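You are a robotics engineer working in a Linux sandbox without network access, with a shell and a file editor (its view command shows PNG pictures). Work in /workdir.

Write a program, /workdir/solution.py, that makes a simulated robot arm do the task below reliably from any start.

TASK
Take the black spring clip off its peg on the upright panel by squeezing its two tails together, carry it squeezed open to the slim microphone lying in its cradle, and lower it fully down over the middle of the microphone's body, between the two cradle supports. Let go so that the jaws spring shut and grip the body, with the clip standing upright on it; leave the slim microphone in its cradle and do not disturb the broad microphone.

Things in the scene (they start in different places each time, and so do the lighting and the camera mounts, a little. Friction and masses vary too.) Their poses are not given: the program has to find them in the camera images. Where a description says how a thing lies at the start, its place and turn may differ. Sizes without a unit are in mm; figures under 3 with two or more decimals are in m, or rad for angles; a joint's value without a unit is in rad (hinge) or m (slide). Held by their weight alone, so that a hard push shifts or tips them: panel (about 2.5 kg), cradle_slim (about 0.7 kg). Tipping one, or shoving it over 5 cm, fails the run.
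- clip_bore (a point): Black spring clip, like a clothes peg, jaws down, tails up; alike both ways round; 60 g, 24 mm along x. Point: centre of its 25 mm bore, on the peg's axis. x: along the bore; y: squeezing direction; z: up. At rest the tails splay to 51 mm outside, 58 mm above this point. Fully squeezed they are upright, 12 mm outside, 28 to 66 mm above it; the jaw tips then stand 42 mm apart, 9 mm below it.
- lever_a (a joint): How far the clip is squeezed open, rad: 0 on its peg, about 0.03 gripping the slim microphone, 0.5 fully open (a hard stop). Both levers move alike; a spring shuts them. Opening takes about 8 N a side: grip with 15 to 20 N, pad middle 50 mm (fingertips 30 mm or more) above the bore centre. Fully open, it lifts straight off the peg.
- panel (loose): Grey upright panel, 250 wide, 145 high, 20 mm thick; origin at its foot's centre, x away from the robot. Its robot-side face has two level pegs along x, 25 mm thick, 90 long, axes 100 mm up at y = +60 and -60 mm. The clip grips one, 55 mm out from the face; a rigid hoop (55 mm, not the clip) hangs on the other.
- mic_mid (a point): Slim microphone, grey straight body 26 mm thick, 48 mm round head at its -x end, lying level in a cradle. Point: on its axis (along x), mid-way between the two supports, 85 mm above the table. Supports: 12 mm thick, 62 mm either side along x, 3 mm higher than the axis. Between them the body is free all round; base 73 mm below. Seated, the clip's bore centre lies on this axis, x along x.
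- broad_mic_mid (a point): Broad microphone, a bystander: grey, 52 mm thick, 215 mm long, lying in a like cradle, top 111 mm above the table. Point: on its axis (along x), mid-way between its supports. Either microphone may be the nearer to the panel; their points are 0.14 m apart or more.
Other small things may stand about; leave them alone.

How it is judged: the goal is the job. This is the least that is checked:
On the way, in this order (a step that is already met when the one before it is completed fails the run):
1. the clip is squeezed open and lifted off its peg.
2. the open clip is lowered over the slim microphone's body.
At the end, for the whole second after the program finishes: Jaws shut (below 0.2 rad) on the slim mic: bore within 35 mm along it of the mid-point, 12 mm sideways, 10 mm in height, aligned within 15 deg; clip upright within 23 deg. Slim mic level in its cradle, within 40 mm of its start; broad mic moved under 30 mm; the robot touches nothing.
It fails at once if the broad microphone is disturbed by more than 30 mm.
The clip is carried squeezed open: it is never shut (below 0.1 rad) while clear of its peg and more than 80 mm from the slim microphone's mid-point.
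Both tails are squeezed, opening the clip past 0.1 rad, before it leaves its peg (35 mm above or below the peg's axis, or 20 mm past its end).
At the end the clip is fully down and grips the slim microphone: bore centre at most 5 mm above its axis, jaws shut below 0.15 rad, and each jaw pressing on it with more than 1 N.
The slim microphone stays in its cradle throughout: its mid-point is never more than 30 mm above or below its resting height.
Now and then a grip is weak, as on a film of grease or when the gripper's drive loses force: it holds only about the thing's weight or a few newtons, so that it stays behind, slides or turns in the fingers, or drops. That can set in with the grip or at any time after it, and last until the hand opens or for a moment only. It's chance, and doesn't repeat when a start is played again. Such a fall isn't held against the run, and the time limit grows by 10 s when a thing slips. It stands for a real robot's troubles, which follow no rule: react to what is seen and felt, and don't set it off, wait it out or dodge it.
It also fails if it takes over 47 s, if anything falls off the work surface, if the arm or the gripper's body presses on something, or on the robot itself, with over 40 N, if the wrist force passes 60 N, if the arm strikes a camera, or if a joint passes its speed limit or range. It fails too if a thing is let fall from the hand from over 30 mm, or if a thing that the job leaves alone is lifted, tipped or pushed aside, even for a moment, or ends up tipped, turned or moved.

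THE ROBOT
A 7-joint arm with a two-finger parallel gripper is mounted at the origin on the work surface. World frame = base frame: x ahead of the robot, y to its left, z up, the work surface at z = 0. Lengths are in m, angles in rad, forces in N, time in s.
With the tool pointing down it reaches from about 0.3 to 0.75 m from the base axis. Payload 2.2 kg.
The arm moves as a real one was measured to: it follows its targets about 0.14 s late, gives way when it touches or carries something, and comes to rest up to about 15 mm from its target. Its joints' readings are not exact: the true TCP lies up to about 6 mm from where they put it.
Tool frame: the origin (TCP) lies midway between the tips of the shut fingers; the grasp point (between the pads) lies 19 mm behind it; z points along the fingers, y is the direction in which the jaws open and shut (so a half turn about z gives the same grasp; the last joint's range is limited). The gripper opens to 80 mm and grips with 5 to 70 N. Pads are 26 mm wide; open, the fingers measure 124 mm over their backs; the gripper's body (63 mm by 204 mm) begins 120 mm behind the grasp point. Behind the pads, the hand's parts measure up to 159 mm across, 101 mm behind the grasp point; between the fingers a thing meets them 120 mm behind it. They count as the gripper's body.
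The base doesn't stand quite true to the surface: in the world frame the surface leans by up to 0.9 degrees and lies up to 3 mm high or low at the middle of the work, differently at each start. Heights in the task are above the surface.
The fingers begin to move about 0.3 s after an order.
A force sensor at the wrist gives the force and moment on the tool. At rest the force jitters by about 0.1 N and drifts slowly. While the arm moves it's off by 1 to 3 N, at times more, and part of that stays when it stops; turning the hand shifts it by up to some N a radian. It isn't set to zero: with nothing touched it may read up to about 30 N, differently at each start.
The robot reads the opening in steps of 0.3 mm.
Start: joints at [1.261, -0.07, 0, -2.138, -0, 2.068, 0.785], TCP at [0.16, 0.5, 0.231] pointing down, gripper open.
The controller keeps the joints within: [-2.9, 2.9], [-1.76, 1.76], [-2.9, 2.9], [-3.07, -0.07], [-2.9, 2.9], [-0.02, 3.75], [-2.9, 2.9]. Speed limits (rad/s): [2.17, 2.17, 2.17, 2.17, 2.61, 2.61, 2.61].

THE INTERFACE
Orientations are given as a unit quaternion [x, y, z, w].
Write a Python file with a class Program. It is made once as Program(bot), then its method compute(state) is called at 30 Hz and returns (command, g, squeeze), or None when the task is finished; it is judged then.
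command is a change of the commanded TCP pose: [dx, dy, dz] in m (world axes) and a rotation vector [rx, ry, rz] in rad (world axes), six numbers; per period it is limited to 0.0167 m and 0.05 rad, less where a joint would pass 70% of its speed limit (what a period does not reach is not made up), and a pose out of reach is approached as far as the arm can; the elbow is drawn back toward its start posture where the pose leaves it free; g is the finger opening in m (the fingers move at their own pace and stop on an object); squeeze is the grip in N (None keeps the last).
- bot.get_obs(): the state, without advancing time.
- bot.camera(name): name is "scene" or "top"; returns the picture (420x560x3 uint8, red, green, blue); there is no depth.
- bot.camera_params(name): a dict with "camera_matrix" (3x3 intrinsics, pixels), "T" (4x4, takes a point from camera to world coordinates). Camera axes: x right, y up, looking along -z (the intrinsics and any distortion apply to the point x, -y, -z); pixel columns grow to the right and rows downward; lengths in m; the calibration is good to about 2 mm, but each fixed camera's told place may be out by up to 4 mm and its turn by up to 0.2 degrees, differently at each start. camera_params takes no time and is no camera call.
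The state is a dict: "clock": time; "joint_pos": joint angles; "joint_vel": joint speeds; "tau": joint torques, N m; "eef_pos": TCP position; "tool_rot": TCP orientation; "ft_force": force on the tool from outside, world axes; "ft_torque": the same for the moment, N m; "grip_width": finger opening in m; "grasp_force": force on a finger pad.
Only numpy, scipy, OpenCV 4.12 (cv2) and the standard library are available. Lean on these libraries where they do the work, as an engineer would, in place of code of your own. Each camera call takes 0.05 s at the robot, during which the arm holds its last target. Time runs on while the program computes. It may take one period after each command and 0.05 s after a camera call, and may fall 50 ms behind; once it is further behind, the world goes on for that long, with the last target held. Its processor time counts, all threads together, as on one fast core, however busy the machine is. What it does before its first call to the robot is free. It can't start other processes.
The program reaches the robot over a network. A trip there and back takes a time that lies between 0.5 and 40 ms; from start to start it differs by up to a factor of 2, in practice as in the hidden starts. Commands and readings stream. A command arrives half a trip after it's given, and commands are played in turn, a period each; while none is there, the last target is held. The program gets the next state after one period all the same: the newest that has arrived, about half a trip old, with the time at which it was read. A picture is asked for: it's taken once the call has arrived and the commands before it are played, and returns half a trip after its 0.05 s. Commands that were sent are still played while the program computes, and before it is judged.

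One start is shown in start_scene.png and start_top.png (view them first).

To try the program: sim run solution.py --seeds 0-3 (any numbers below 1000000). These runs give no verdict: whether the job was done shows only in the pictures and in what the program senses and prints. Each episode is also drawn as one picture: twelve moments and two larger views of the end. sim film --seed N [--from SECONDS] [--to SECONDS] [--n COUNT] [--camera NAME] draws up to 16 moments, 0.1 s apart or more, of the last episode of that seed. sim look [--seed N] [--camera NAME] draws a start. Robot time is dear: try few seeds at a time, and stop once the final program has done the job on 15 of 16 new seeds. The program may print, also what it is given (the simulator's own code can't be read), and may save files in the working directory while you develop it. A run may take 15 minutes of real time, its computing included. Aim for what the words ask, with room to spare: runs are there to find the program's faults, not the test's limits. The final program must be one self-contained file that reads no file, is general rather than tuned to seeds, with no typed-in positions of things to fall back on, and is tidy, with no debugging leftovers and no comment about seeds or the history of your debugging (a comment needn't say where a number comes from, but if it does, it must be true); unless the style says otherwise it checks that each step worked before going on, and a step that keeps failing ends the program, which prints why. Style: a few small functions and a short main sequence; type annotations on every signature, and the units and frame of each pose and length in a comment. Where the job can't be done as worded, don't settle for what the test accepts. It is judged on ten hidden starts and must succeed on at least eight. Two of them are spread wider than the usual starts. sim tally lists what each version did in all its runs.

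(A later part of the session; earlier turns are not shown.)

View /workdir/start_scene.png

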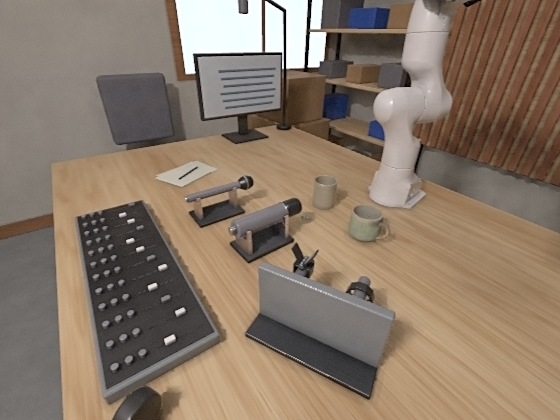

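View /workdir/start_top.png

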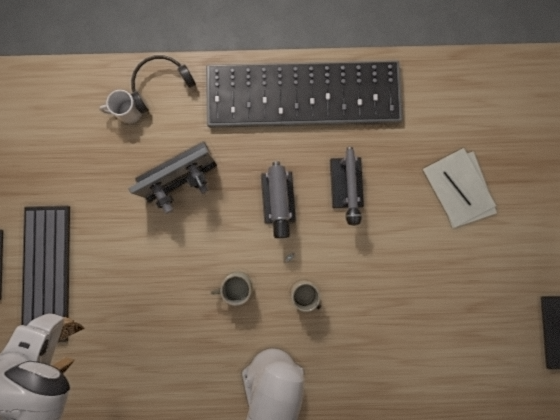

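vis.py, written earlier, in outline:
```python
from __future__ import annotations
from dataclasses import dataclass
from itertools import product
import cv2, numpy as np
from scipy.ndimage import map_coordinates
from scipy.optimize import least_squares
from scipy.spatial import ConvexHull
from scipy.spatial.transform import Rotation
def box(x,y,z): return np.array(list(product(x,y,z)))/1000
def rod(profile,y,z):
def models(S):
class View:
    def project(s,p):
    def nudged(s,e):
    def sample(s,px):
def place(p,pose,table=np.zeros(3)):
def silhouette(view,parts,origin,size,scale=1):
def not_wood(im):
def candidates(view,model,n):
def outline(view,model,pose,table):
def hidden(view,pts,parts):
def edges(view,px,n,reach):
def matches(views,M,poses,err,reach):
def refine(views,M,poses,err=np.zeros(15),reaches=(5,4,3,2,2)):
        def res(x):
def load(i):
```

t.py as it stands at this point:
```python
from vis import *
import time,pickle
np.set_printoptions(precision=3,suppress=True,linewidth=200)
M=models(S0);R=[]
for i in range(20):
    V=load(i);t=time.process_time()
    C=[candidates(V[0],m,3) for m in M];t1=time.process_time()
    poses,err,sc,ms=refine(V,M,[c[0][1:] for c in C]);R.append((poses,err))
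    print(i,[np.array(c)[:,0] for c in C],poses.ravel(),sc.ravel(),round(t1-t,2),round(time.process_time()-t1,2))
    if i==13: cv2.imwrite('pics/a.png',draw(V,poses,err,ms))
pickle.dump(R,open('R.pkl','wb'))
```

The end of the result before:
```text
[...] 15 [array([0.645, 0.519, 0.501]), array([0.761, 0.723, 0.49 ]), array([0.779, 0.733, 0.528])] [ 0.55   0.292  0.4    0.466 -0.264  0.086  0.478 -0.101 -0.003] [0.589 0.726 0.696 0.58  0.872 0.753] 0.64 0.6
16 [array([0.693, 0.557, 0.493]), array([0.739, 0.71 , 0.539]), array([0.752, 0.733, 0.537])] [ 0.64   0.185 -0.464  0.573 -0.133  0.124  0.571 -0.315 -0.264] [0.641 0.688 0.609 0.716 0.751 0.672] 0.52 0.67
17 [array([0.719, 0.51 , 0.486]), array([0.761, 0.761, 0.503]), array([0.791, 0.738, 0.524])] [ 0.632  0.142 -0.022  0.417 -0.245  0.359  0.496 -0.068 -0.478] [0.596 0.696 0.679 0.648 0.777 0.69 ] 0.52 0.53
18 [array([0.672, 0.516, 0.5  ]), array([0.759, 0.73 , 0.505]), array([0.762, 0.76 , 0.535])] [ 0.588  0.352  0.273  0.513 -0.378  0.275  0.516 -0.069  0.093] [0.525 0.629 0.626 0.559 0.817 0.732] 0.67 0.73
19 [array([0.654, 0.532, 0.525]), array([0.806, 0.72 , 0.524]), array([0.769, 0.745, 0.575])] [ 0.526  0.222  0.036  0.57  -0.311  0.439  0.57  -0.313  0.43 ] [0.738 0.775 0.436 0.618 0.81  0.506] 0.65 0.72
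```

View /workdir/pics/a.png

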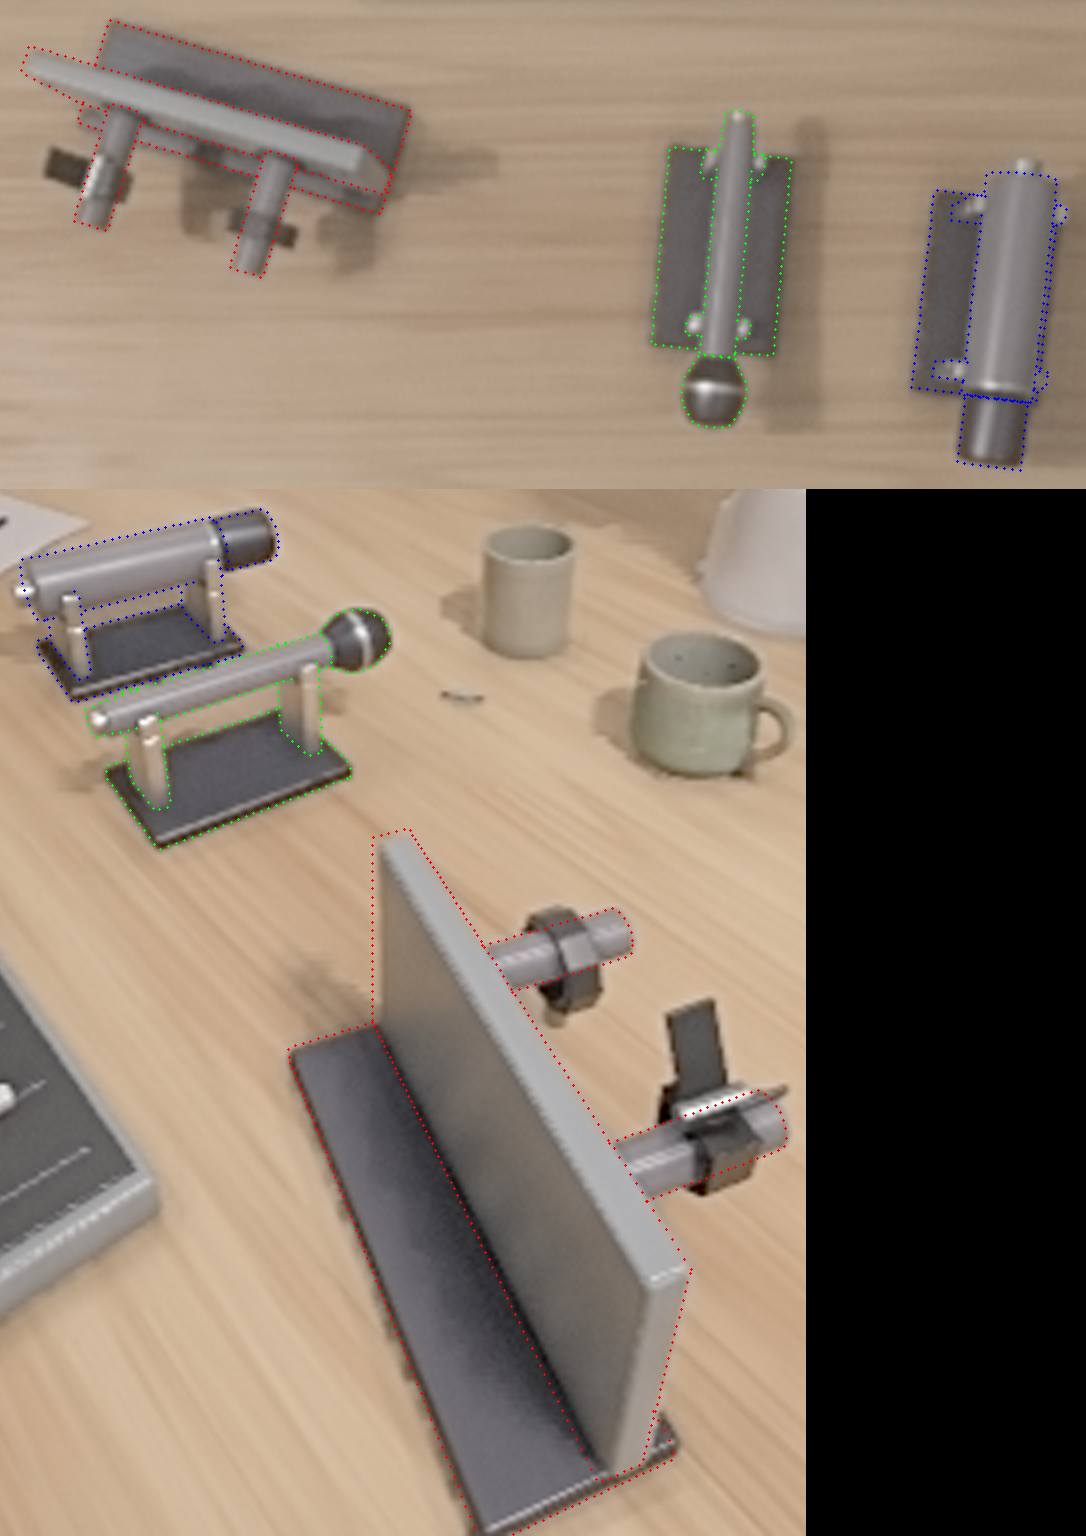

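```bash
cd /workdir; cat > fit.py <<'E'
from vis import *
import vis,pickle
from scipy.optimize import nnls
np.set_printoptions(precision=3,suppress=True,linewidth=200)
R=pickle.load(open('R.pkl','rb')); ids=[1,2,3,5,6,7,8,9,11,13,14,15,16,17,18]; VV={i:load(i) for i in ids}
S=dict(S0); S.update(fx0=-20,fx1=70,fz=12); keys=[k for k in S if k not in('pw',)]
def outl(view,model,pose,table,dM):
    P=[];N=[];D=[]
    for i,part in enumerate(model):
        px=view.project(place(part,pose,table)); h=cv2.convexHull(px.astype(np.float32),returnPoints=False)[:,0]; h=np.r_[h,h[0]]
        d=np.diff(px[h],axis=0); L=np.linalg.norm(d,axis=1); s=np.r_[0,np.cumsum(L)]; at=np.arange(1,s[-1],2.)
        k=np.searchsorted(s,at)-1; f=((at-s[k])/L[k])[:,None]
        P.append(part[h[k]]*(1-f)+part[h[k+1]]*f); N.append(d[k][:,::-1]*[1,-1]/L[k,None]); D.append(np.array([m[i][h[k]]*(1-f)+m[i][h[k+1]]*f for m in dM]))
    return np.vstack(P),np.vstack(N),np.concatenate(D,1)
for it in range(16):
    M=models(S); dMs=[models({**S,k:S[k]+1}) for k in keys]; H=np.eye(len(keys))*1; b=np.zeros(len(keys)); keep={}; sc=[]
    r=4 if it<5 else 2
    for s in ids:
        V=VV[s]; x=np.r_[R[s][1],R[s][0].ravel()]; allp=[place(p,q,x[:3]) for m,q in zip(M,R[s][0]) for p in m]; A=[];B=[];E=[]
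        for j in range(2):
            for i in range(3):
                pr=lambda P,x:V[j].nudged(x[3+6*j:9+6*j]).project(place(P,x[15+3*i:18+3*i],x[:3])); v=V[j].nudged(x[3+6*j:9+6*j])
                P,N,D=outl(v,M[i],R[s][0][i],x[:3],[m[i] for m in dMs]); ok=~hidden(v,place(P,R[s][0][i],x[:3]),allp);P,N,D=P[ok],N[ok],D[:,ok]
                px=pr(P,x);t,w=edges(v,px,N,r); sc.append(np.mean(w*np.exp(-.5*(t/.7)**2))); w=w/np.sqrt(1+(t/(r/3))**2)
                A.append(np.array([((pr(P,x+1e-4*e)-px)*N).sum(1)/1e-4*w for e in np.eye(24)]).T);B.append((((pr(D,x)-px)*N).sum(2)*w).T);E.append(t*w)
        A=np.vstack(A+[np.eye(24)[:15]/PRI[:,None]]);B=np.vstack(B+[np.zeros((15,len(keys)))]);E=np.r_[np.concatenate(E),-x[:15]/PRI]
        Ai=np.linalg.pinv(A);Bp=B-A@(Ai@B);H+=Bp.T@Bp;b+=Bp.T@E;keep[s]=(x,Ai,B,E)
    d=np.linalg.solve(H,b)
    for k,a in zip(keys,d):S[k]+=a
    for s,(x,Ai,B,E) in keep.items(): x=x+Ai@(E-B@d);R[s]=(x[15:].reshape(3,3),x[:15])
    print(np.reshape(sc,(-1,6)).mean(0))
print({k:round(float(v),1) for k,v in S.items()})
for s in ids:print(R[s][1]*1000)
print(np.mean([R[s][1] for s in ids],0)*1000)
s=13;cv2.imwrite('pics/a.png',draw(VV[s],*R[s],matches(VV[s],models(S),*R[s],2)))
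E
OMP_NUM_THREADS=1 python3 fit.py
```

View /workdir/pics/a.png

```text
[0.516 0.623 0.571 0.552 0.677 0.646]
[0.681 0.684 0.694 0.693 0.692 0.7  ]
[0.693 0.691 0.709 0.718 0.695 0.706]
[0.694 0.694 0.712 0.723 0.694 0.705]
[0.692 0.694 0.711 0.726 0.691 0.705]
[0.74  0.774 0.795 0.784 0.805 0.804]
[0.74  0.784 0.799 0.792 0.81  0.806]
[0.743 0.786 0.803 0.797 0.811 0.807]
[0.742 0.789 0.803 0.796 0.809 0.808]
[0.743 0.789 0.802 0.795 0.807 0.812]
[0.745 0.789 0.803 0.796 0.807 0.808]
[0.744 0.79  0.804 0.796 0.806 0.809]
[0.743 0.79  0.803 0.796 0.806 0.808]
[0.744 0.79  0.804 0.796 0.807 0.81 ]
[0.743 0.79  0.802 0.798 0.807 0.81 ]
[0.743 0.79  0.802 0.798 0.807 0.809]
{'fx0': -16.7, 'fx1': 72.3, 'fy': 124.7, 'fz': 9.2, 'bx': 79.2, 'by': 49.3, 'sy': 20.3, 'se': 94.9, 'ser': 10.6, 'hc': -113.0, 'h0': -87.0, 'h1': -136.8, 'h1r': 14.6, 'b1': 84.0, 'b0': -74.4, 'b2': -126.9, 'br': 24.0, 'bsy': 33.0, 'pt': 16.9, 'pw': 125.0, 'ph': 144.0, 'pl': 90.7}
[-1.97   9.797 -3.036 -0.538 -2.458 -0.522 -3.592  0.524  1.751  0.567  2.463  3.557 -0.057  0.655 -2.585]
[  1.712 -13.059  -1.943  -0.793   0.22    0.725   0.236   1.445   2.144   0.768  -0.224   1.218  -0.788   0.388  -1.643]
[12.523 -4.002 -2.349 -2.408 -1.274 -0.579 -0.757  3.529  0.531  2.397  1.244  2.928 -2.557 -0.226  0.118]
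[ 9.681 -1.351 -1.652 -0.333 -0.761  1.384 -1.237  0.416  2.898  0.33   0.745  0.268 -0.087 -0.099 -3.073]
[ 0.342  7.086  0.593  0.177  0.064 -0.119  0.135 -0.628  1.505 -0.182 -0.063 -0.474  0.134 -0.12  -1.575]
[ 9.789 -5.101 -0.29  -0.945  0.326  0.78  -0.22   0.677  0.347  0.944 -0.328 -0.49   0.125  0.12   0.299]
[-1.103  1.477 -1.791 -0.545  0.177  0.686 -0.945  0.281  1.001  0.547 -0.175  1.105  0.576  0.463 -0.64 ]
[-4.329  8.982 -1.876 -3.201 -0.657 -0.084 -0.848  3.356  2.503  3.216  0.665  1.959 -0.446 -0.596 -1.112]
[ 4.764  3.977  0.042 -0.439  0.242 -0.102  0.243  0.65   1.882  0.438 -0.242  0.06  -0.381 -0.522 -1.543]
[ 1.247  1.753  0.221 -2.103 -0.752 -0.796 -0.78   2.066  0.845  2.102  0.752  0.575 -0.195 -0.253 -0.068]
[11.281 -5.326 -2.385 -1.172 -1.207 -0.501 -1.856  0.756  0.446  1.159  1.179  2.885 -1.241  1.615 -0.411]
[-2.163 -4.633 -1.715 -0.206 -0.905 -0.288 -1.511  0.746  0.242  0.199  0.909  2.003 -0.088  0.494 -0.557]
[-5.256  0.39  -1.736 -0.495  1.06  -0.775  0.419  0.851  2.1    0.495 -1.05   2.51  -0.556  0.562 -1.336]
[10.144 -6.298 -0.214  0.989 -2.001 -0.36  -2.38  -1.535 -0.07  -0.991  1.998  0.575 -0.076  1.41  -1.306]
[ 5.741 -8.809 -1.673 -1.525 -0.87   1.329 -1.711  2.287  0.491  1.511  0.86   0.344  0.517 -0.503 -0.094]
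[ 3.493 -1.008 -1.32  -0.902 -0.586  0.052 -0.987  1.028  1.241  0.9    0.582  1.268 -0.341  0.226 -1.035]
```

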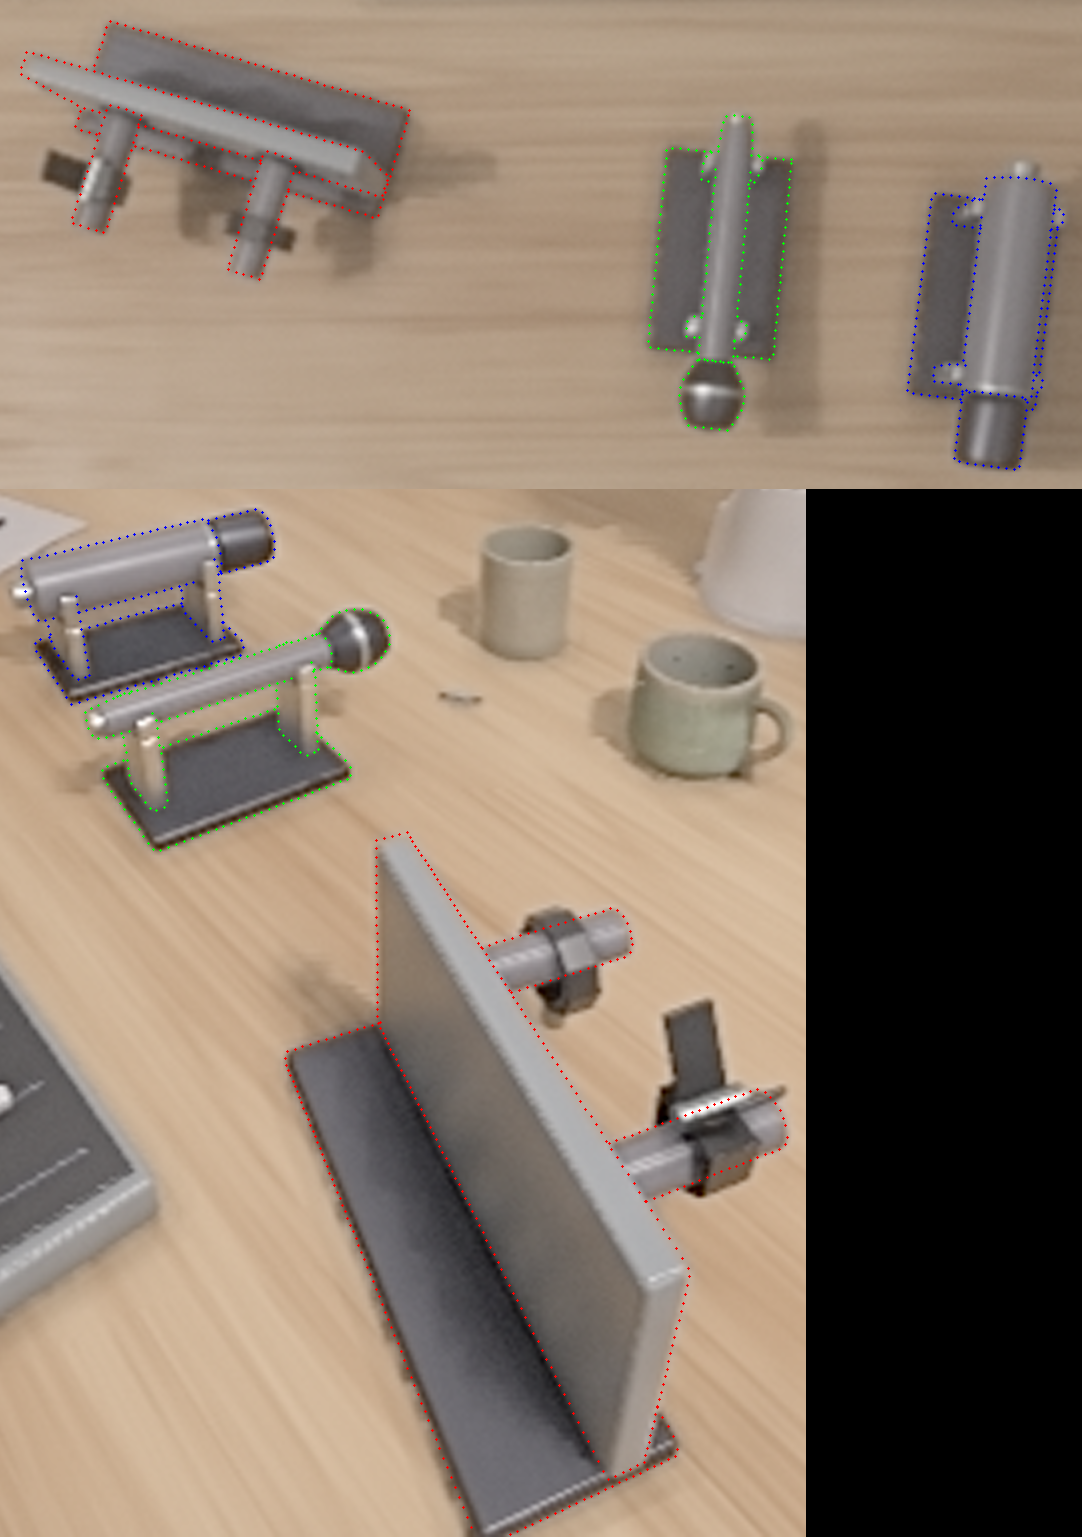

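```bash
cd /workdir; cat > p_vision.py <<'E'
"""Move the spring clip from its peg onto the slim microphone.

Lengths are in m, angles in rad, forces in N and times in s, in the world
frame, unless a comment says otherwise.
"""
from collections import deque
from collections.abc import Callable, Generator, Sequence
from dataclasses import dataclass
from itertools import permutations, product
from typing import Any

import cv2
import numpy as np
from scipy.optimize import least_squares
from scipy.spatial import ConvexHull
from scipy.spatial.transform import Rotation

Array = np.ndarray
Vector = Sequence[float] | Array
Pose = np.ndarray  # 4x4, takes a point (m) from a thing's own frame to the world
Model = list[Array]  # convex parts, each Nx3 corners (m, the thing's own frame)
Command = tuple[Array, float, float]  # TCP step (m, rad; world), opening (m), grip (N)
Steps = Generator[Command, None, Any]


class Failure(Exception):
    """A step that did not work and cannot be tried again."""


# ---------------------------------------------------------------- geometry

def pose(position: Vector = (0, 0, 0), rotvec: Vector = (0, 0, 0)) -> Pose:
    """Pose from a position (m) and a rotation vector (rad) in the parent frame."""
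    result = np.eye(4)
    result[:3, :3] = cv2.Rodrigues(np.array(rotvec, float))[0]
    result[:3, 3] = position
    return result


def apply(frame: Pose, points: Array) -> Array:
    """Points (m) given in `frame`, expressed in its parent frame."""
    return points @ frame[:3, :3].T + frame[:3, 3]


def shifted(frame: Pose, step: Array) -> Pose:
    """`frame` moved by step[:3] (m) and turned in place by step[3:] (rad), world axes."""
    result = pose(rotvec=step[3:]) @ frame
    result[:3, 3] = frame[:3, 3] + step[:3]
    return result


def difference(goal: Pose, start: Pose) -> Array:
    """The step (m, rad; world axes) that takes `start` to `goal`."""
    turn = Rotation.from_matrix(goal[:3, :3] @ start[:3, :3].T)
    return np.r_[goal[:3, 3] - start[:3, 3], turn.as_rotvec()]


def box(x: Vector, y: Vector, z: Vector) -> Array:
    """Corners (m) of a box with the given extents (mm, the thing's own frame)."""
    return np.array(list(product(x, y, z))) / 1000


def rod(profile: Sequence[Vector], y: float, z: float) -> Array:
    """Corners (m) of a round part along x through (y, z); profile: (x, radius), all mm."""
    angles = np.linspace(0, 2 * np.pi, 16, endpoint=False)
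    return np.array([(x, y + r * np.cos(a), z + r * np.sin(a))
                     for x, r in profile for a in angles]) / 1000


def cradle(half_width: float) -> Model:
    """Base plate and two supports of the given half width (mm)."""
    supports = [box((x - 6, x + 6), (-half_width, half_width), (12, 88)) for x in (-62, 62)]
    return [box((-79, 79), (-49, 49), (0, 12)), *supports]


def tail(side: int) -> Array:
    """Corners (m, clip frame) of one tail of the shut clip; its hinge is 24 mm up."""
    hinge = pose((0, 0, 0.024), (-0.5 * side, 0, 0))
    return apply(hinge, box((-10, 10), (3 * side, 6 * side), (4, 42)))


# Shapes in mm. Panel frame: on the table, under the middle of the face with the pegs.
# Microphone frames: on the table, under the mid-point. Clip and hoop: bore centre.
PANEL = [box((-15, 74), (-125, 125), (0, 9)), box((1.5, 18.5), (-124.5, 124.5), (9, 144)),
         *(rod([(1, 12.5), (-89.5, 12.5)], y, 100) for y in (-60, 60))]
SLIM = [*cradle(20), rod([(95, 10.5), (70, 13), (-87, 13)], 0, 85),
        rod([(-87, 13), (-105, 23), (-113, 24), (-125, 22), (-137, 14)], 0, 85)]
BROAD = [*cradle(33), rod([(84, 26), (-75, 26)], 0, 85), rod([(-75, 24), (-127, 24)], 0, 85)]
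CLIP = [tail(-1), tail(1), rod([(-12, 18), (12, 18)], 0, 0)]
HOOP = [rod([(-8, 27.5), (8, 27.5)], 0, -5)]
PEG_SEATS = [pose((-0.055, y, 0.100)) for y in (-0.060, 0.060)]  # clip poses, panel frame
MIC_SEAT = pose((0, 0, 0.085))  # clip pose, slim microphone's frame
WORK_CENTRE = np.array([0.525, 0.0, 0.0])  # m, world: middle of the arm's reach


# ------------------------------------------------------------------ vision

# Expected size of the unknown errors: the table's lean (rad) and height (m),
# then each camera's place (m) and turn (rad).
ERROR_SPREAD = np.r_[0.008, 0.008, 0.002, np.full(12, 0.002)]
MIN_SUPPORT = 0.55  # share of a thing's outline that must lie on picture edges


@dataclass
class View:
    """A picture with its camera's intrinsics (pixels) and pose (world)."""
    image: Array
    matrix: Array
    camera: Pose

    def project(self, points: Array) -> Array:
        """Pixels of world points (m)."""
        local = (points - self.camera[:3, 3]) @ self.camera[:3, :3] * [1, -1, -1]
        return (local / local[..., 2:]) @ self.matrix[:2].T

    def point_at(self, pixel: Array, height: float) -> Array:
        """World point (m) seen at a pixel, given its world height (m)."""
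        ray = self.camera[:3, :3] @ (np.linalg.solve(self.matrix, [*pixel, 1]) * [1, -1, -1])
        return self.camera[:3, 3] + ray * (height - self.camera[2, 3]) / ray[2]

    def sample(self, pixels: Array) -> Array:
        """Colours at an MxNx2 array of fractional pixels."""
        return cv2.remap(self.image, pixels.astype(np.float32), None, cv2.INTER_CUBIC,
                         borderMode=cv2.BORDER_REPLICATE)


@dataclass
class Thing:
    """A model standing at a world pose."""
    model: Model
    frame: Pose

    def parts(self) -> Model:
        """The model's parts in the world frame (m)."""
        return [apply(self.frame, part) for part in self.model]


def photograph(bot: Any, name: str, count: int = 2) -> View:
    """The mean of a few pictures from one camera."""
    image = np.mean([bot.camera(name) for _ in range(count)], axis=0, dtype=np.float32)
    params = bot.camera_params(name)
    return View(image, np.array(params["camera_matrix"]), np.array(params["T"]))


def not_wood(image: Array) -> Array:
    """0..1 per pixel: how much greyer or darker it is than the table."""
    light = image.mean(axis=2)
    warmth = (image[..., 0] - image[..., 2]) / (cv2.GaussianBlur(light, (0, 0), 1.2) + 10)
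    grey = 2.5 * (0.85 - warmth / np.median(warmth))
    dark = 5.0 * (0.55 - light / np.median(light))
    return np.clip(np.maximum(grey, dark), 0, 1).astype(np.float32)


def silhouette(view: View, parts: Model, corner: Vector, shape: Vector) -> Array:
    """0/1 mask of world parts in the window with this top left pixel and (rows, columns)."""
    mask = np.zeros(shape, np.uint8)
    for part in parts:
        sixteenths = np.round((view.project(part) - corner) * 16).astype(np.int32)
        cv2.fillConvexPoly(mask, cv2.convexHull(sixteenths), 1, shift=4)
    return mask


def slide(mask: View, thing: Thing, reach: Vector) -> tuple[float, Pose]:
    """Slide a silhouette over a mask by up to `reach` pixels: best score and world pose."""
    pixels = mask.project(np.vstack(thing.parts()))
    low, high = pixels.min(axis=0).astype(int) - 3, pixels.max(axis=0).astype(int) + 5
    inside = silhouette(mask, thing.parts(), low, (high - low)[::-1])
    rim = cv2.dilate(inside, np.ones((3, 3))) - inside
    template = (inside / inside.sum() - rim / rim.sum()).astype(np.float32)
    start, stop = np.maximum(low - reach, 0), np.maximum(high + reach, 0)
    window = mask.image[start[1]:stop[1], start[0]:stop[0]]
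    if np.any(np.less(window.shape, template.shape)):
        return -1.0, thing.frame
    _, score, _, at = cv2.minMaxLoc(cv2.matchTemplate(window, template, cv2.TM_CCORR))
    middle = np.vstack(thing.parts()).mean(axis=0)
    found = mask.point_at(mask.project(middle) + start + at - low, middle[2])
    return score, pose(found - middle) @ thing.frame


def candidates(top: View, model: Model, count: int) -> list[Thing]:
    """The best few distinct places of a model standing on the table, to some mm."""
    mask = View(cv2.pyrDown(not_wood(top.image)), np.diag([0.5, 0.5, 1]) @ top.matrix, top.camera)
    trials = [slide(mask, Thing(model, pose(WORK_CENTRE + (0, y, 0), (0, 0, yaw))), (14, 45))
              for y in np.linspace(-0.525, 0.525, 8) for yaw in np.radians(range(-90, 91, 6))]
    best: list[Thing] = []
    for _, frame in sorted(trials, key=lambda trial: -trial[0]):
        if all(distance(frame, other.frame) > 0.08 for other in best):
            best.append(Thing(model, frame))
    return best[:count]


def distance(a: Pose, b: Pose) -> float:
    """Distance (m) between the origins of two poses."""
    return float(np.linalg.norm(a[:3, 3] - b[:3, 3]))


def hidden(view: View, points: Array, things: Sequence[Thing]) -> Array:
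    """Which world points (m) have one of the things between them and the camera."""
    rays = view.camera[:3, 3] - points
    result = np.zeros(len(points), bool)
    for part in (part for thing in things for part in thing.parts()):
        planes = ConvexHull(part).equations
        rate = rays @ planes[:, :3].T + 1e-12
        crossing = -(points @ planes[:, :3].T + planes[:, 3] + 0.001) / rate
        enter = np.where(rate < 0, crossing, 0).max(axis=1)
        result |= enter < np.where(rate > 0, crossing, 1).min(axis=1)
    return result


def outline(view: View, thing: Thing, others: Sequence[Thing]) -> tuple[Array, Array]:
    """Points (m, own frame) on the contours of a thing's parts, and their pixel normals."""
    points, normals = [], []
    for part in thing.model:
        pixels = view.project(apply(thing.frame, part))
        ring = cv2.convexHull(pixels.astype(np.float32), returnPoints=False)[:, 0]
        ring = np.r_[ring, ring[0]]
        sides = np.diff(pixels[ring], axis=0)
        lengths = np.linalg.norm(sides, axis=1)
        along = np.r_[0, np.cumsum(lengths)]
        stations = np.arange(1, along[-1], 2.0)
        side = np.searchsorted(along, stations) - 1
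        points.append(np.column_stack([np.interp(stations, along, c) for c in part[ring].T]))
        normals.append(sides[side, ::-1] * [1, -1] / lengths[side, None])
    seen = ~hidden(view, apply(thing.frame, np.vstack(points)), others)
    return np.vstack(points)[seen], np.vstack(normals)[seen]


class EdgeMatch:
    """A thing's outline, paired with the strongest picture edges within `reach` pixels."""

    def __init__(self, view: View, thing: Thing, others: Sequence[Thing], reach: float) -> None:
        self.points, self.normals = outline(view, thing, others)
        pixels = view.project(apply(thing.frame, self.points))
        steps = np.arange(-reach - 0.5, reach + 0.51, 0.25)
        colour = view.sample(pixels[:, None] + steps[:, None] * self.normals[:, None])
        change = colour[:, 4:] - colour[:, :-4]
        contrast = np.hypot(change.mean(axis=2), 1.5 * (change[..., 0] - change[..., 2]))
        steps = steps[2:-2]
        peak = np.argmax(contrast * np.exp(-0.5 * (steps / (1.5 * reach)) ** 2), axis=1)
        self.offsets = steps[peak]
        self.edges = pixels + self.offsets[:, None] * self.normals
        strength = np.minimum(contrast[np.arange(len(peak)), peak] / 15, 1)
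        self.weights = strength * (np.abs(self.offsets) < reach)
        self.scale = reach / 4

    def residuals(self, view: View, frame: Pose) -> Array:
        """Distances (pixels) to the edges for a world pose, with outliers flattened."""
        gap = np.sum((view.project(apply(frame, self.points)) - self.edges) * self.normals, axis=1)
        return self.weights * np.sign(gap) * self.scale * np.sqrt(np.log1p((gap / self.scale) ** 2))

    def support(self) -> float:
        """0..1: the share of the outline that lies on an edge."""
        return float(np.mean(self.weights * np.exp(-self.offsets ** 2)))


def fit(views: Sequence[View], things: Sequence[Thing],
        reaches: Vector) -> tuple[list[View], list[Thing]]:
    """Fit level things, the table's lean and the cameras' errors to the pictures' edges."""
    def unpack(x: Array) -> tuple[list[View], list[Thing]]:
        table = pose(WORK_CENTRE + (0, 0, x[2]), (x[0], x[1], 0)) @ pose(-WORK_CENTRE)
        return ([View(view.image, view.matrix, shifted(view.camera, error))
                 for view, error in zip(views, x[3:15].reshape(2, 6))],
                [Thing(thing.model, table @ thing.frame @ pose((dx, dy, 0), (0, 0, turn)))
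                 for thing, (dx, dy, turn) in zip(things, x[15:].reshape(-1, 3))])

    def residuals(x: Array, matches: list[EdgeMatch]) -> Array:
        gaps = [match.residuals(view, thing.frame)
                for match, (view, thing) in zip(matches, product(*unpack(x)))]
        return np.concatenate([*gaps, x[:15] / ERROR_SPREAD])

    x = np.zeros(15 + 3 * len(things))
    for reach in reaches:
        cameras, placed = unpack(x)
        matches = [EdgeMatch(view, thing, placed, reach) for view, thing in product(cameras, placed)]
        x = least_squares(residuals, x, x_scale=0.003, max_nfev=5, args=(matches,)).x
    return unpack(x)


def rated(top: View, thing: Thing) -> tuple[float, Thing]:
    """A candidate fitted to the top picture, level on z = 0, with its edge support."""
    (view,), (fitted,) = fit([top], [thing], (4, 3, 2))
    x_axis, position = fitted.frame[:3, 0], fitted.frame[:3, 3]
    level = pose(position * (1, 1, 0), (0, 0, np.arctan2(x_axis[1], x_axis[0])))
    return EdgeMatch(view, fitted, [fitted], 2).support(), Thing(thing.model, level)


def locate(views: Sequence[View]) -> tuple[list[View], list[Thing]]:
    """Corrected views (top first), and the panel, the slim and the broad microphone."""
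    top = views[0]
    options = [[rated(top, thing) for thing in candidates(top, model, count)]
               for model, count in ((PANEL, 2), (SLIM, 3), (BROAD, 3))]
    layouts = [layout for layout in product(*options)
               if all(distance(a.frame, b.frame) > 0.1 for (_, a), (_, b) in permutations(layout, 2))]
    if not layouts:
        raise Failure("the panel and the two microphones cannot be told apart")
    best = max(layouts, key=lambda layout: sum(score for score, _ in layout))
    print([[round(s,2) for s,_ in o] for o in options]) #DBG
    return fit(views, [thing for _, thing in best], (6, 4, 3, 2, 2))


def clip_likeness(views: Sequence[View], frame: Pose) -> float:
    """How well a shut clip at this world pose explains the pictures: dark tails, with edges."""
    tails = Thing(CLIP[:2], frame)
    spots = np.array([apply(pose((0, 0, 0.024), (-0.5 * side, 0, 0)),
                            box((-5, 0, 5), (4.5 * side,), (22, 29, 36))) for side in (-1, 1)])
    scores = []
    for view in views:
        light = view.sample(view.project(apply(frame, spots))).mean(axis=2) / np.median(view.image)
        scores += [np.clip(2 * (0.85 - light), 0, 1).mean(), EdgeMatch(view, tails, [tails], 3).support()]
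    print(np.round(scores,2),end=' ') #DBG
    return float(np.mean(scores))
E
cat > t.py <<'E'
from p_vision import *
import time,pickle,sys
np.set_printoptions(precision=3,suppress=True,linewidth=200)
def load(i,o=0):
    d=pickle.load(open(f'data/g{i}.pkl','rb'))
    return [View(np.mean(d[c][:2],0).astype(np.float32),d[c+'_p']['camera_matrix']+np.array([[0,0,o],[0,0,o],[0,0,0]]),d[c+'_p']['T']) for c in('top','scene')]
if __name__=='__main__':
  E=[]
  for i in range(20):
    V=load(i,float(sys.argv[1]));t=time.process_time()
    W,T=locate(V);E.append(np.r_[difference(W[0].camera,V[0].camera),difference(W[1].camera,V[1].camera),T[1].frame[2,3]]*1000)
    s=[round(clip_likeness(W,T[0].frame@p),2) for p in PEG_SEATS]
    print(i,s,np.array([EdgeMatch(v,t,T,2).support() for v,t in product(W,T)]),T[1].frame[:3,3],round(time.process_time()-t,2))
  print(np.mean(E,0),np.std(E,0),np.sqrt(np.mean(np.square(E))))
E
export OMP_NUM_THREADS=1; (python3 t.py -0.5 | tail -1 >o1)& (python3 t.py 0.5 | tail -1 >o2)& python3 t.py 0; wait; cat o1 o2
```

```text
[[0.74, 0.34], [0.79, 0.46, 0.26], [0.78, 0.44, 0.47]]
[0.89 0.35 0.39 0.13] [0.24 0.24 0.03 0.15] 0 [0.44, 0.17] [0.696 0.776 0.752 0.355 0.588 0.796] [ 0.528 -0.052 -0.002] 1.78
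[[0.79, 0.32], [0.77, 0.46, 0.25], [0.82, 0.44, 0.42]]
[0.65 0.24 0.17 0.23] [0.99 0.5  0.83 0.69] 1 [0.32, 0.75] [0.794 0.775 0.804 0.776 0.871 0.838] [ 0.578 -0.272 -0.003] 1.51
[[0.75, 0.26], [0.85, 0.45, 0.29], [0.76, 0.44, 0.52]]
[0.79 0.14 0.   0.12] [0.82 0.49 0.65 0.72] 2 [0.27, 0.67] [0.731 0.864 0.762 0.899 0.846 0.812] [ 0.564  0.004 -0.001] 1.53
[[0.69, 0.41], [0.8, 0.53, 0.27], [0.78, 0.38, 0.39]]
[0.8  0.08 0.   0.14] [0.72 0.4  0.69 0.58] 3 [0.26, 0.6] [0.689 0.773 0.789 0.797 0.775 0.888] [ 0.575 -0.04  -0.002] 1.5
[[0.76, 0.39], [0.85, 0.45, 0.41], [0.45, 0.77, 0.32]]
[1.   0.6  0.8  0.68] [0.46 0.17 0.04 0.24] 4 [0.77, 0.23] [0.746 0.841 0.775 0.705 0.758 0.856] [ 0.607 -0.099 -0.   ] 1.73
[[0.78, 0.25], [0.87, 0.47, 0.27], [0.81, 0.47, 0.28]]
[0.53 0.29 0.   0.07] [0.7  0.51 0.5  0.5 ] 5 [0.22, 0.55] [0.788 0.873 0.809 0.795 0.811 0.808] [ 0.57  -0.128 -0.003] 1.33
[[0.75, 0.2], [0.83, 0.42, 0.33], [0.75, 0.43, 0.38]]
[0.56 0.08 0.6  0.2 ] [0.9  0.6  0.43 0.65] 6 [0.36, 0.65] [0.747 0.828 0.752 0.783 0.739 0.809] [ 0.494 -0.004  0.001] 1.27
[[0.79, 0.33], [0.86, 0.45, 0.22], [0.48, 0.85, 0.33]]
[0.8  0.51 0.88 0.71] [0.38 0.18 0.   0.13] 7 [0.73, 0.17] [0.775 0.855 0.843 0.851 0.885 0.841] [ 0.568 -0.338 -0.003] 1.32
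[[0.82, 0.24], [0.84, 0.48, 0.25], [0.85, 0.49, 0.28]]
[0.99 0.82 0.63 0.69] [0.41 0.36 0.   0.15] 8 [0.78, 0.23] [0.817 0.817 0.854 0.779 0.765 0.785] [ 0.618 -0.189 -0.001] 1.78
[[0.77, 0.26], [0.67, 0.55, 0.28], [0.83, 0.47, 0.29]]
[0.82 0.47 0.76 0.6 ] [0.24 0.2  0.   0.11] 9 [0.67, 0.14] [0.764 0.684 0.829 0.751 0.822 0.805] [ 0.475 -0.331 -0.   ] 1.47
[[0.76, 0.32], [0.78, 0.49, 0.37], [0.87, 0.48, 0.43]]
[1.   0.82 0.83 0.49] [0.47 0.14 0.   0.16] 10 [0.78, 0.19] [0.769 0.773 0.872 0.777 0.889 0.771] [ 0.469 -0.408 -0.001] 1.3
[[0.7, 0.27], [0.79, 0.43, 0.26], [0.77, 0.42, 0.42]]
[0.81 0.46 0.27 0.64] [0.34 0.15 0.   0.14] 11 [0.54, 0.16] [0.701 0.798 0.774 0.752 0.74  0.842] [ 0.588  0.001 -0.   ] 1.67
[[0.79, 0.3], [0.5, 0.78, 0.24], [0.8, 0.48, 0.3]]
[0.92 0.61 1.   0.77] [0.31 0.27 0.   0.15] 12 [0.83, 0.18] [0.776 0.749 0.789 0.838 0.825 0.74 ] [ 0.442 -0.38   0.   ] 1.41
[[0.76, 0.27], [0.75, 0.44, 0.32], [0.73, 0.44, 0.34]]
[0.38 0.41 0.   0.21] [0.52 0.64 0.62 0.56] 13 [0.25, 0.58] [0.764 0.755 0.722 0.828 0.8   0.789] [ 0.555 -0.093 -0.   ] 1.41
[[0.69, 0.28], [0.7, 0.47, 0.22], [0.46, 0.74, 0.29]]
[0.81 0.61 0.97 0.67] [0.47 0.3  0.   0.2 ] 14 [0.77, 0.24] [0.691 0.67  0.732 0.795 0.839 0.846] [ 0.487 -0.382 -0.007] 1.39
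[[0.72, 0.28], [0.8, 0.49, 0.27], [0.84, 0.49, 0.38]]
[0.41 0.16 0.   0.12] [0.92 0.47 0.57 0.66] 15 [0.17, 0.65] [0.72  0.799 0.831 0.852 0.882 0.846] [ 0.465 -0.265 -0.001] 1.67
[[0.76, 0.34], [0.81, 0.53, 0.29], [0.75, 0.4, 0.31]]
[0.92 0.67 0.94 0.69] [0.03 0.26 0.   0.16] 16 [0.8, 0.11] [0.76  0.788 0.746 0.753 0.819 0.734] [ 0.572 -0.134 -0.001] 1.45
[[0.76, 0.24], [0.8, 0.49, 0.25], [0.85, 0.48, 0.26]]
[0.85 0.56 0.38 0.54] [0.34 0.16 0.   0.19] 17 [0.58, 0.17] [0.757 0.807 0.85  0.834 0.771 0.779] [ 0.419 -0.245 -0.003] 1.67
[[0.72, 0.31], [0.69, 0.51, 0.27], [0.8, 0.47, 0.43]]
[0.84 0.5  0.74 0.65] [0.31 0.14 0.   0.1 ] 18 [0.68, 0.14] [0.713 0.685 0.786 0.801 0.825 0.793] [ 0.513 -0.378 -0.003] 1.58
[[0.85, 0.28], [0.81, 0.43, 0.27], [0.55, 0.81, 0.37]]
[0.6  0.31 0.   0.12] [0.78 0.54 0.63 0.56] 19 [0.26, 0.63] [0.849 0.798 0.788 0.77  0.657 0.821] [ 0.57  -0.314 -0.002] 1.5
[-0.919 -0.651 -0.146 -1.135  1.19   1.253  0.917  0.653  1.392 -0.15   0.109 -1.066 -1.553] [0.969 0.894 0.673 1.077 1.416 0.9   0.973 0.895 1.325 0.818 0.834 0.902 1.61 ] 1.4356211559250007
[-0.768 -0.129 -0.327 -0.364  0.888  0.94   0.766  0.129  1.957 -0.852  0.495 -0.594 -2.082] [0.958 0.902 0.659 1.053 1.404 0.91  0.963 0.903 1.301 0.807 0.823 0.905 1.628] 1.4390565657127679
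[-1.066 -1.182  0.014 -1.906  1.463  1.505  1.065  1.184  0.82   0.544 -0.255 -1.483 -1.   ] [0.983 0.916 0.688 1.056 1.4   0.941 0.987 0.918 1.31  0.816 0.82  0.933 1.572] 1.5638588022657853
```

```bash
cd /workdir; cat > t2.py <<'E'
from t import *
import p_vision as pv
f=pv.fit
for rs in [(6,4,3,2,2),(10,8,6,4,3,2,2),(8,8,5,5,3,2),(12,8,5,3,2)]:
    pv.fit=lambda v,t,r:f(v,t,r if len(v)==1 else rs)
    pv.print=lambda *a,**k:0
    S=[]
    for i in range(20):
        V=load(i);W,T=locate(V); S.append(min(EdgeMatch(v,t,T,2).support() for v,t in product(W,T)))
        if i==0: print(difference(W[0].camera,V[0].camera)*1e3,difference(W[1].camera,V[1].camera)*1e3,T[0].frame[2])
    print(rs,np.round(S,2))
E
OMP_NUM_THREADS=1 python3 t2.py
```

```text
[-2.216 -2.258 -0.884 -3.661  4.669  0.411] [ 2.241  2.295  3.447  1.08  -2.311 -0.226] [-0.013 -0.01   1.    -0.007]
(6, 4, 3, 2, 2) [0.35 0.78 0.73 0.69 0.71 0.79 0.74 0.78 0.77 0.68 0.77 0.7  0.74 0.72 0.67 0.72 0.73 0.76 0.69 0.66]
[-2.276 -2.243 -0.879 -3.501  4.504  0.491] [ 2.296  2.274  3.116  1.009 -2.131 -0.268] [-0.011 -0.01   1.    -0.007]
(10, 8, 6, 4, 3, 2, 2) [0.35 0.77 0.74 0.69 0.7  0.78 0.74 0.78 0.76 0.67 0.77 0.7  0.75 0.73 0.67 0.72 0.73 0.76 0.69 0.66]
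[-2.282 -2.241 -1.373 -4.275  5.383  1.277] [ 2.334  2.3    4.773  1.208 -2.834 -1.042] [-0.019 -0.011  1.    -0.01 ]
(8, 8, 5, 5, 3, 2) [0.43 0.77 0.73 0.7  0.7  0.78 0.74 0.77 0.77 0.67 0.77 0.7  0.74 0.73 0.66 0.72 0.73 0.75 0.69 0.65]
[-2.372 -2.265 -1.237 -4.249  5.327  1.287] [ 2.422  2.322  4.606  1.209 -2.743 -1.014] [-0.018 -0.011  1.    -0.009]
(12, 8, 5, 3, 2) [0.42 0.77 0.73 0.69 0.7  0.79 0.73 0.77 0.77 0.67 0.77 0.7  0.74 0.73 0.67 0.72 0.74 0.76 0.68 0.65]
```

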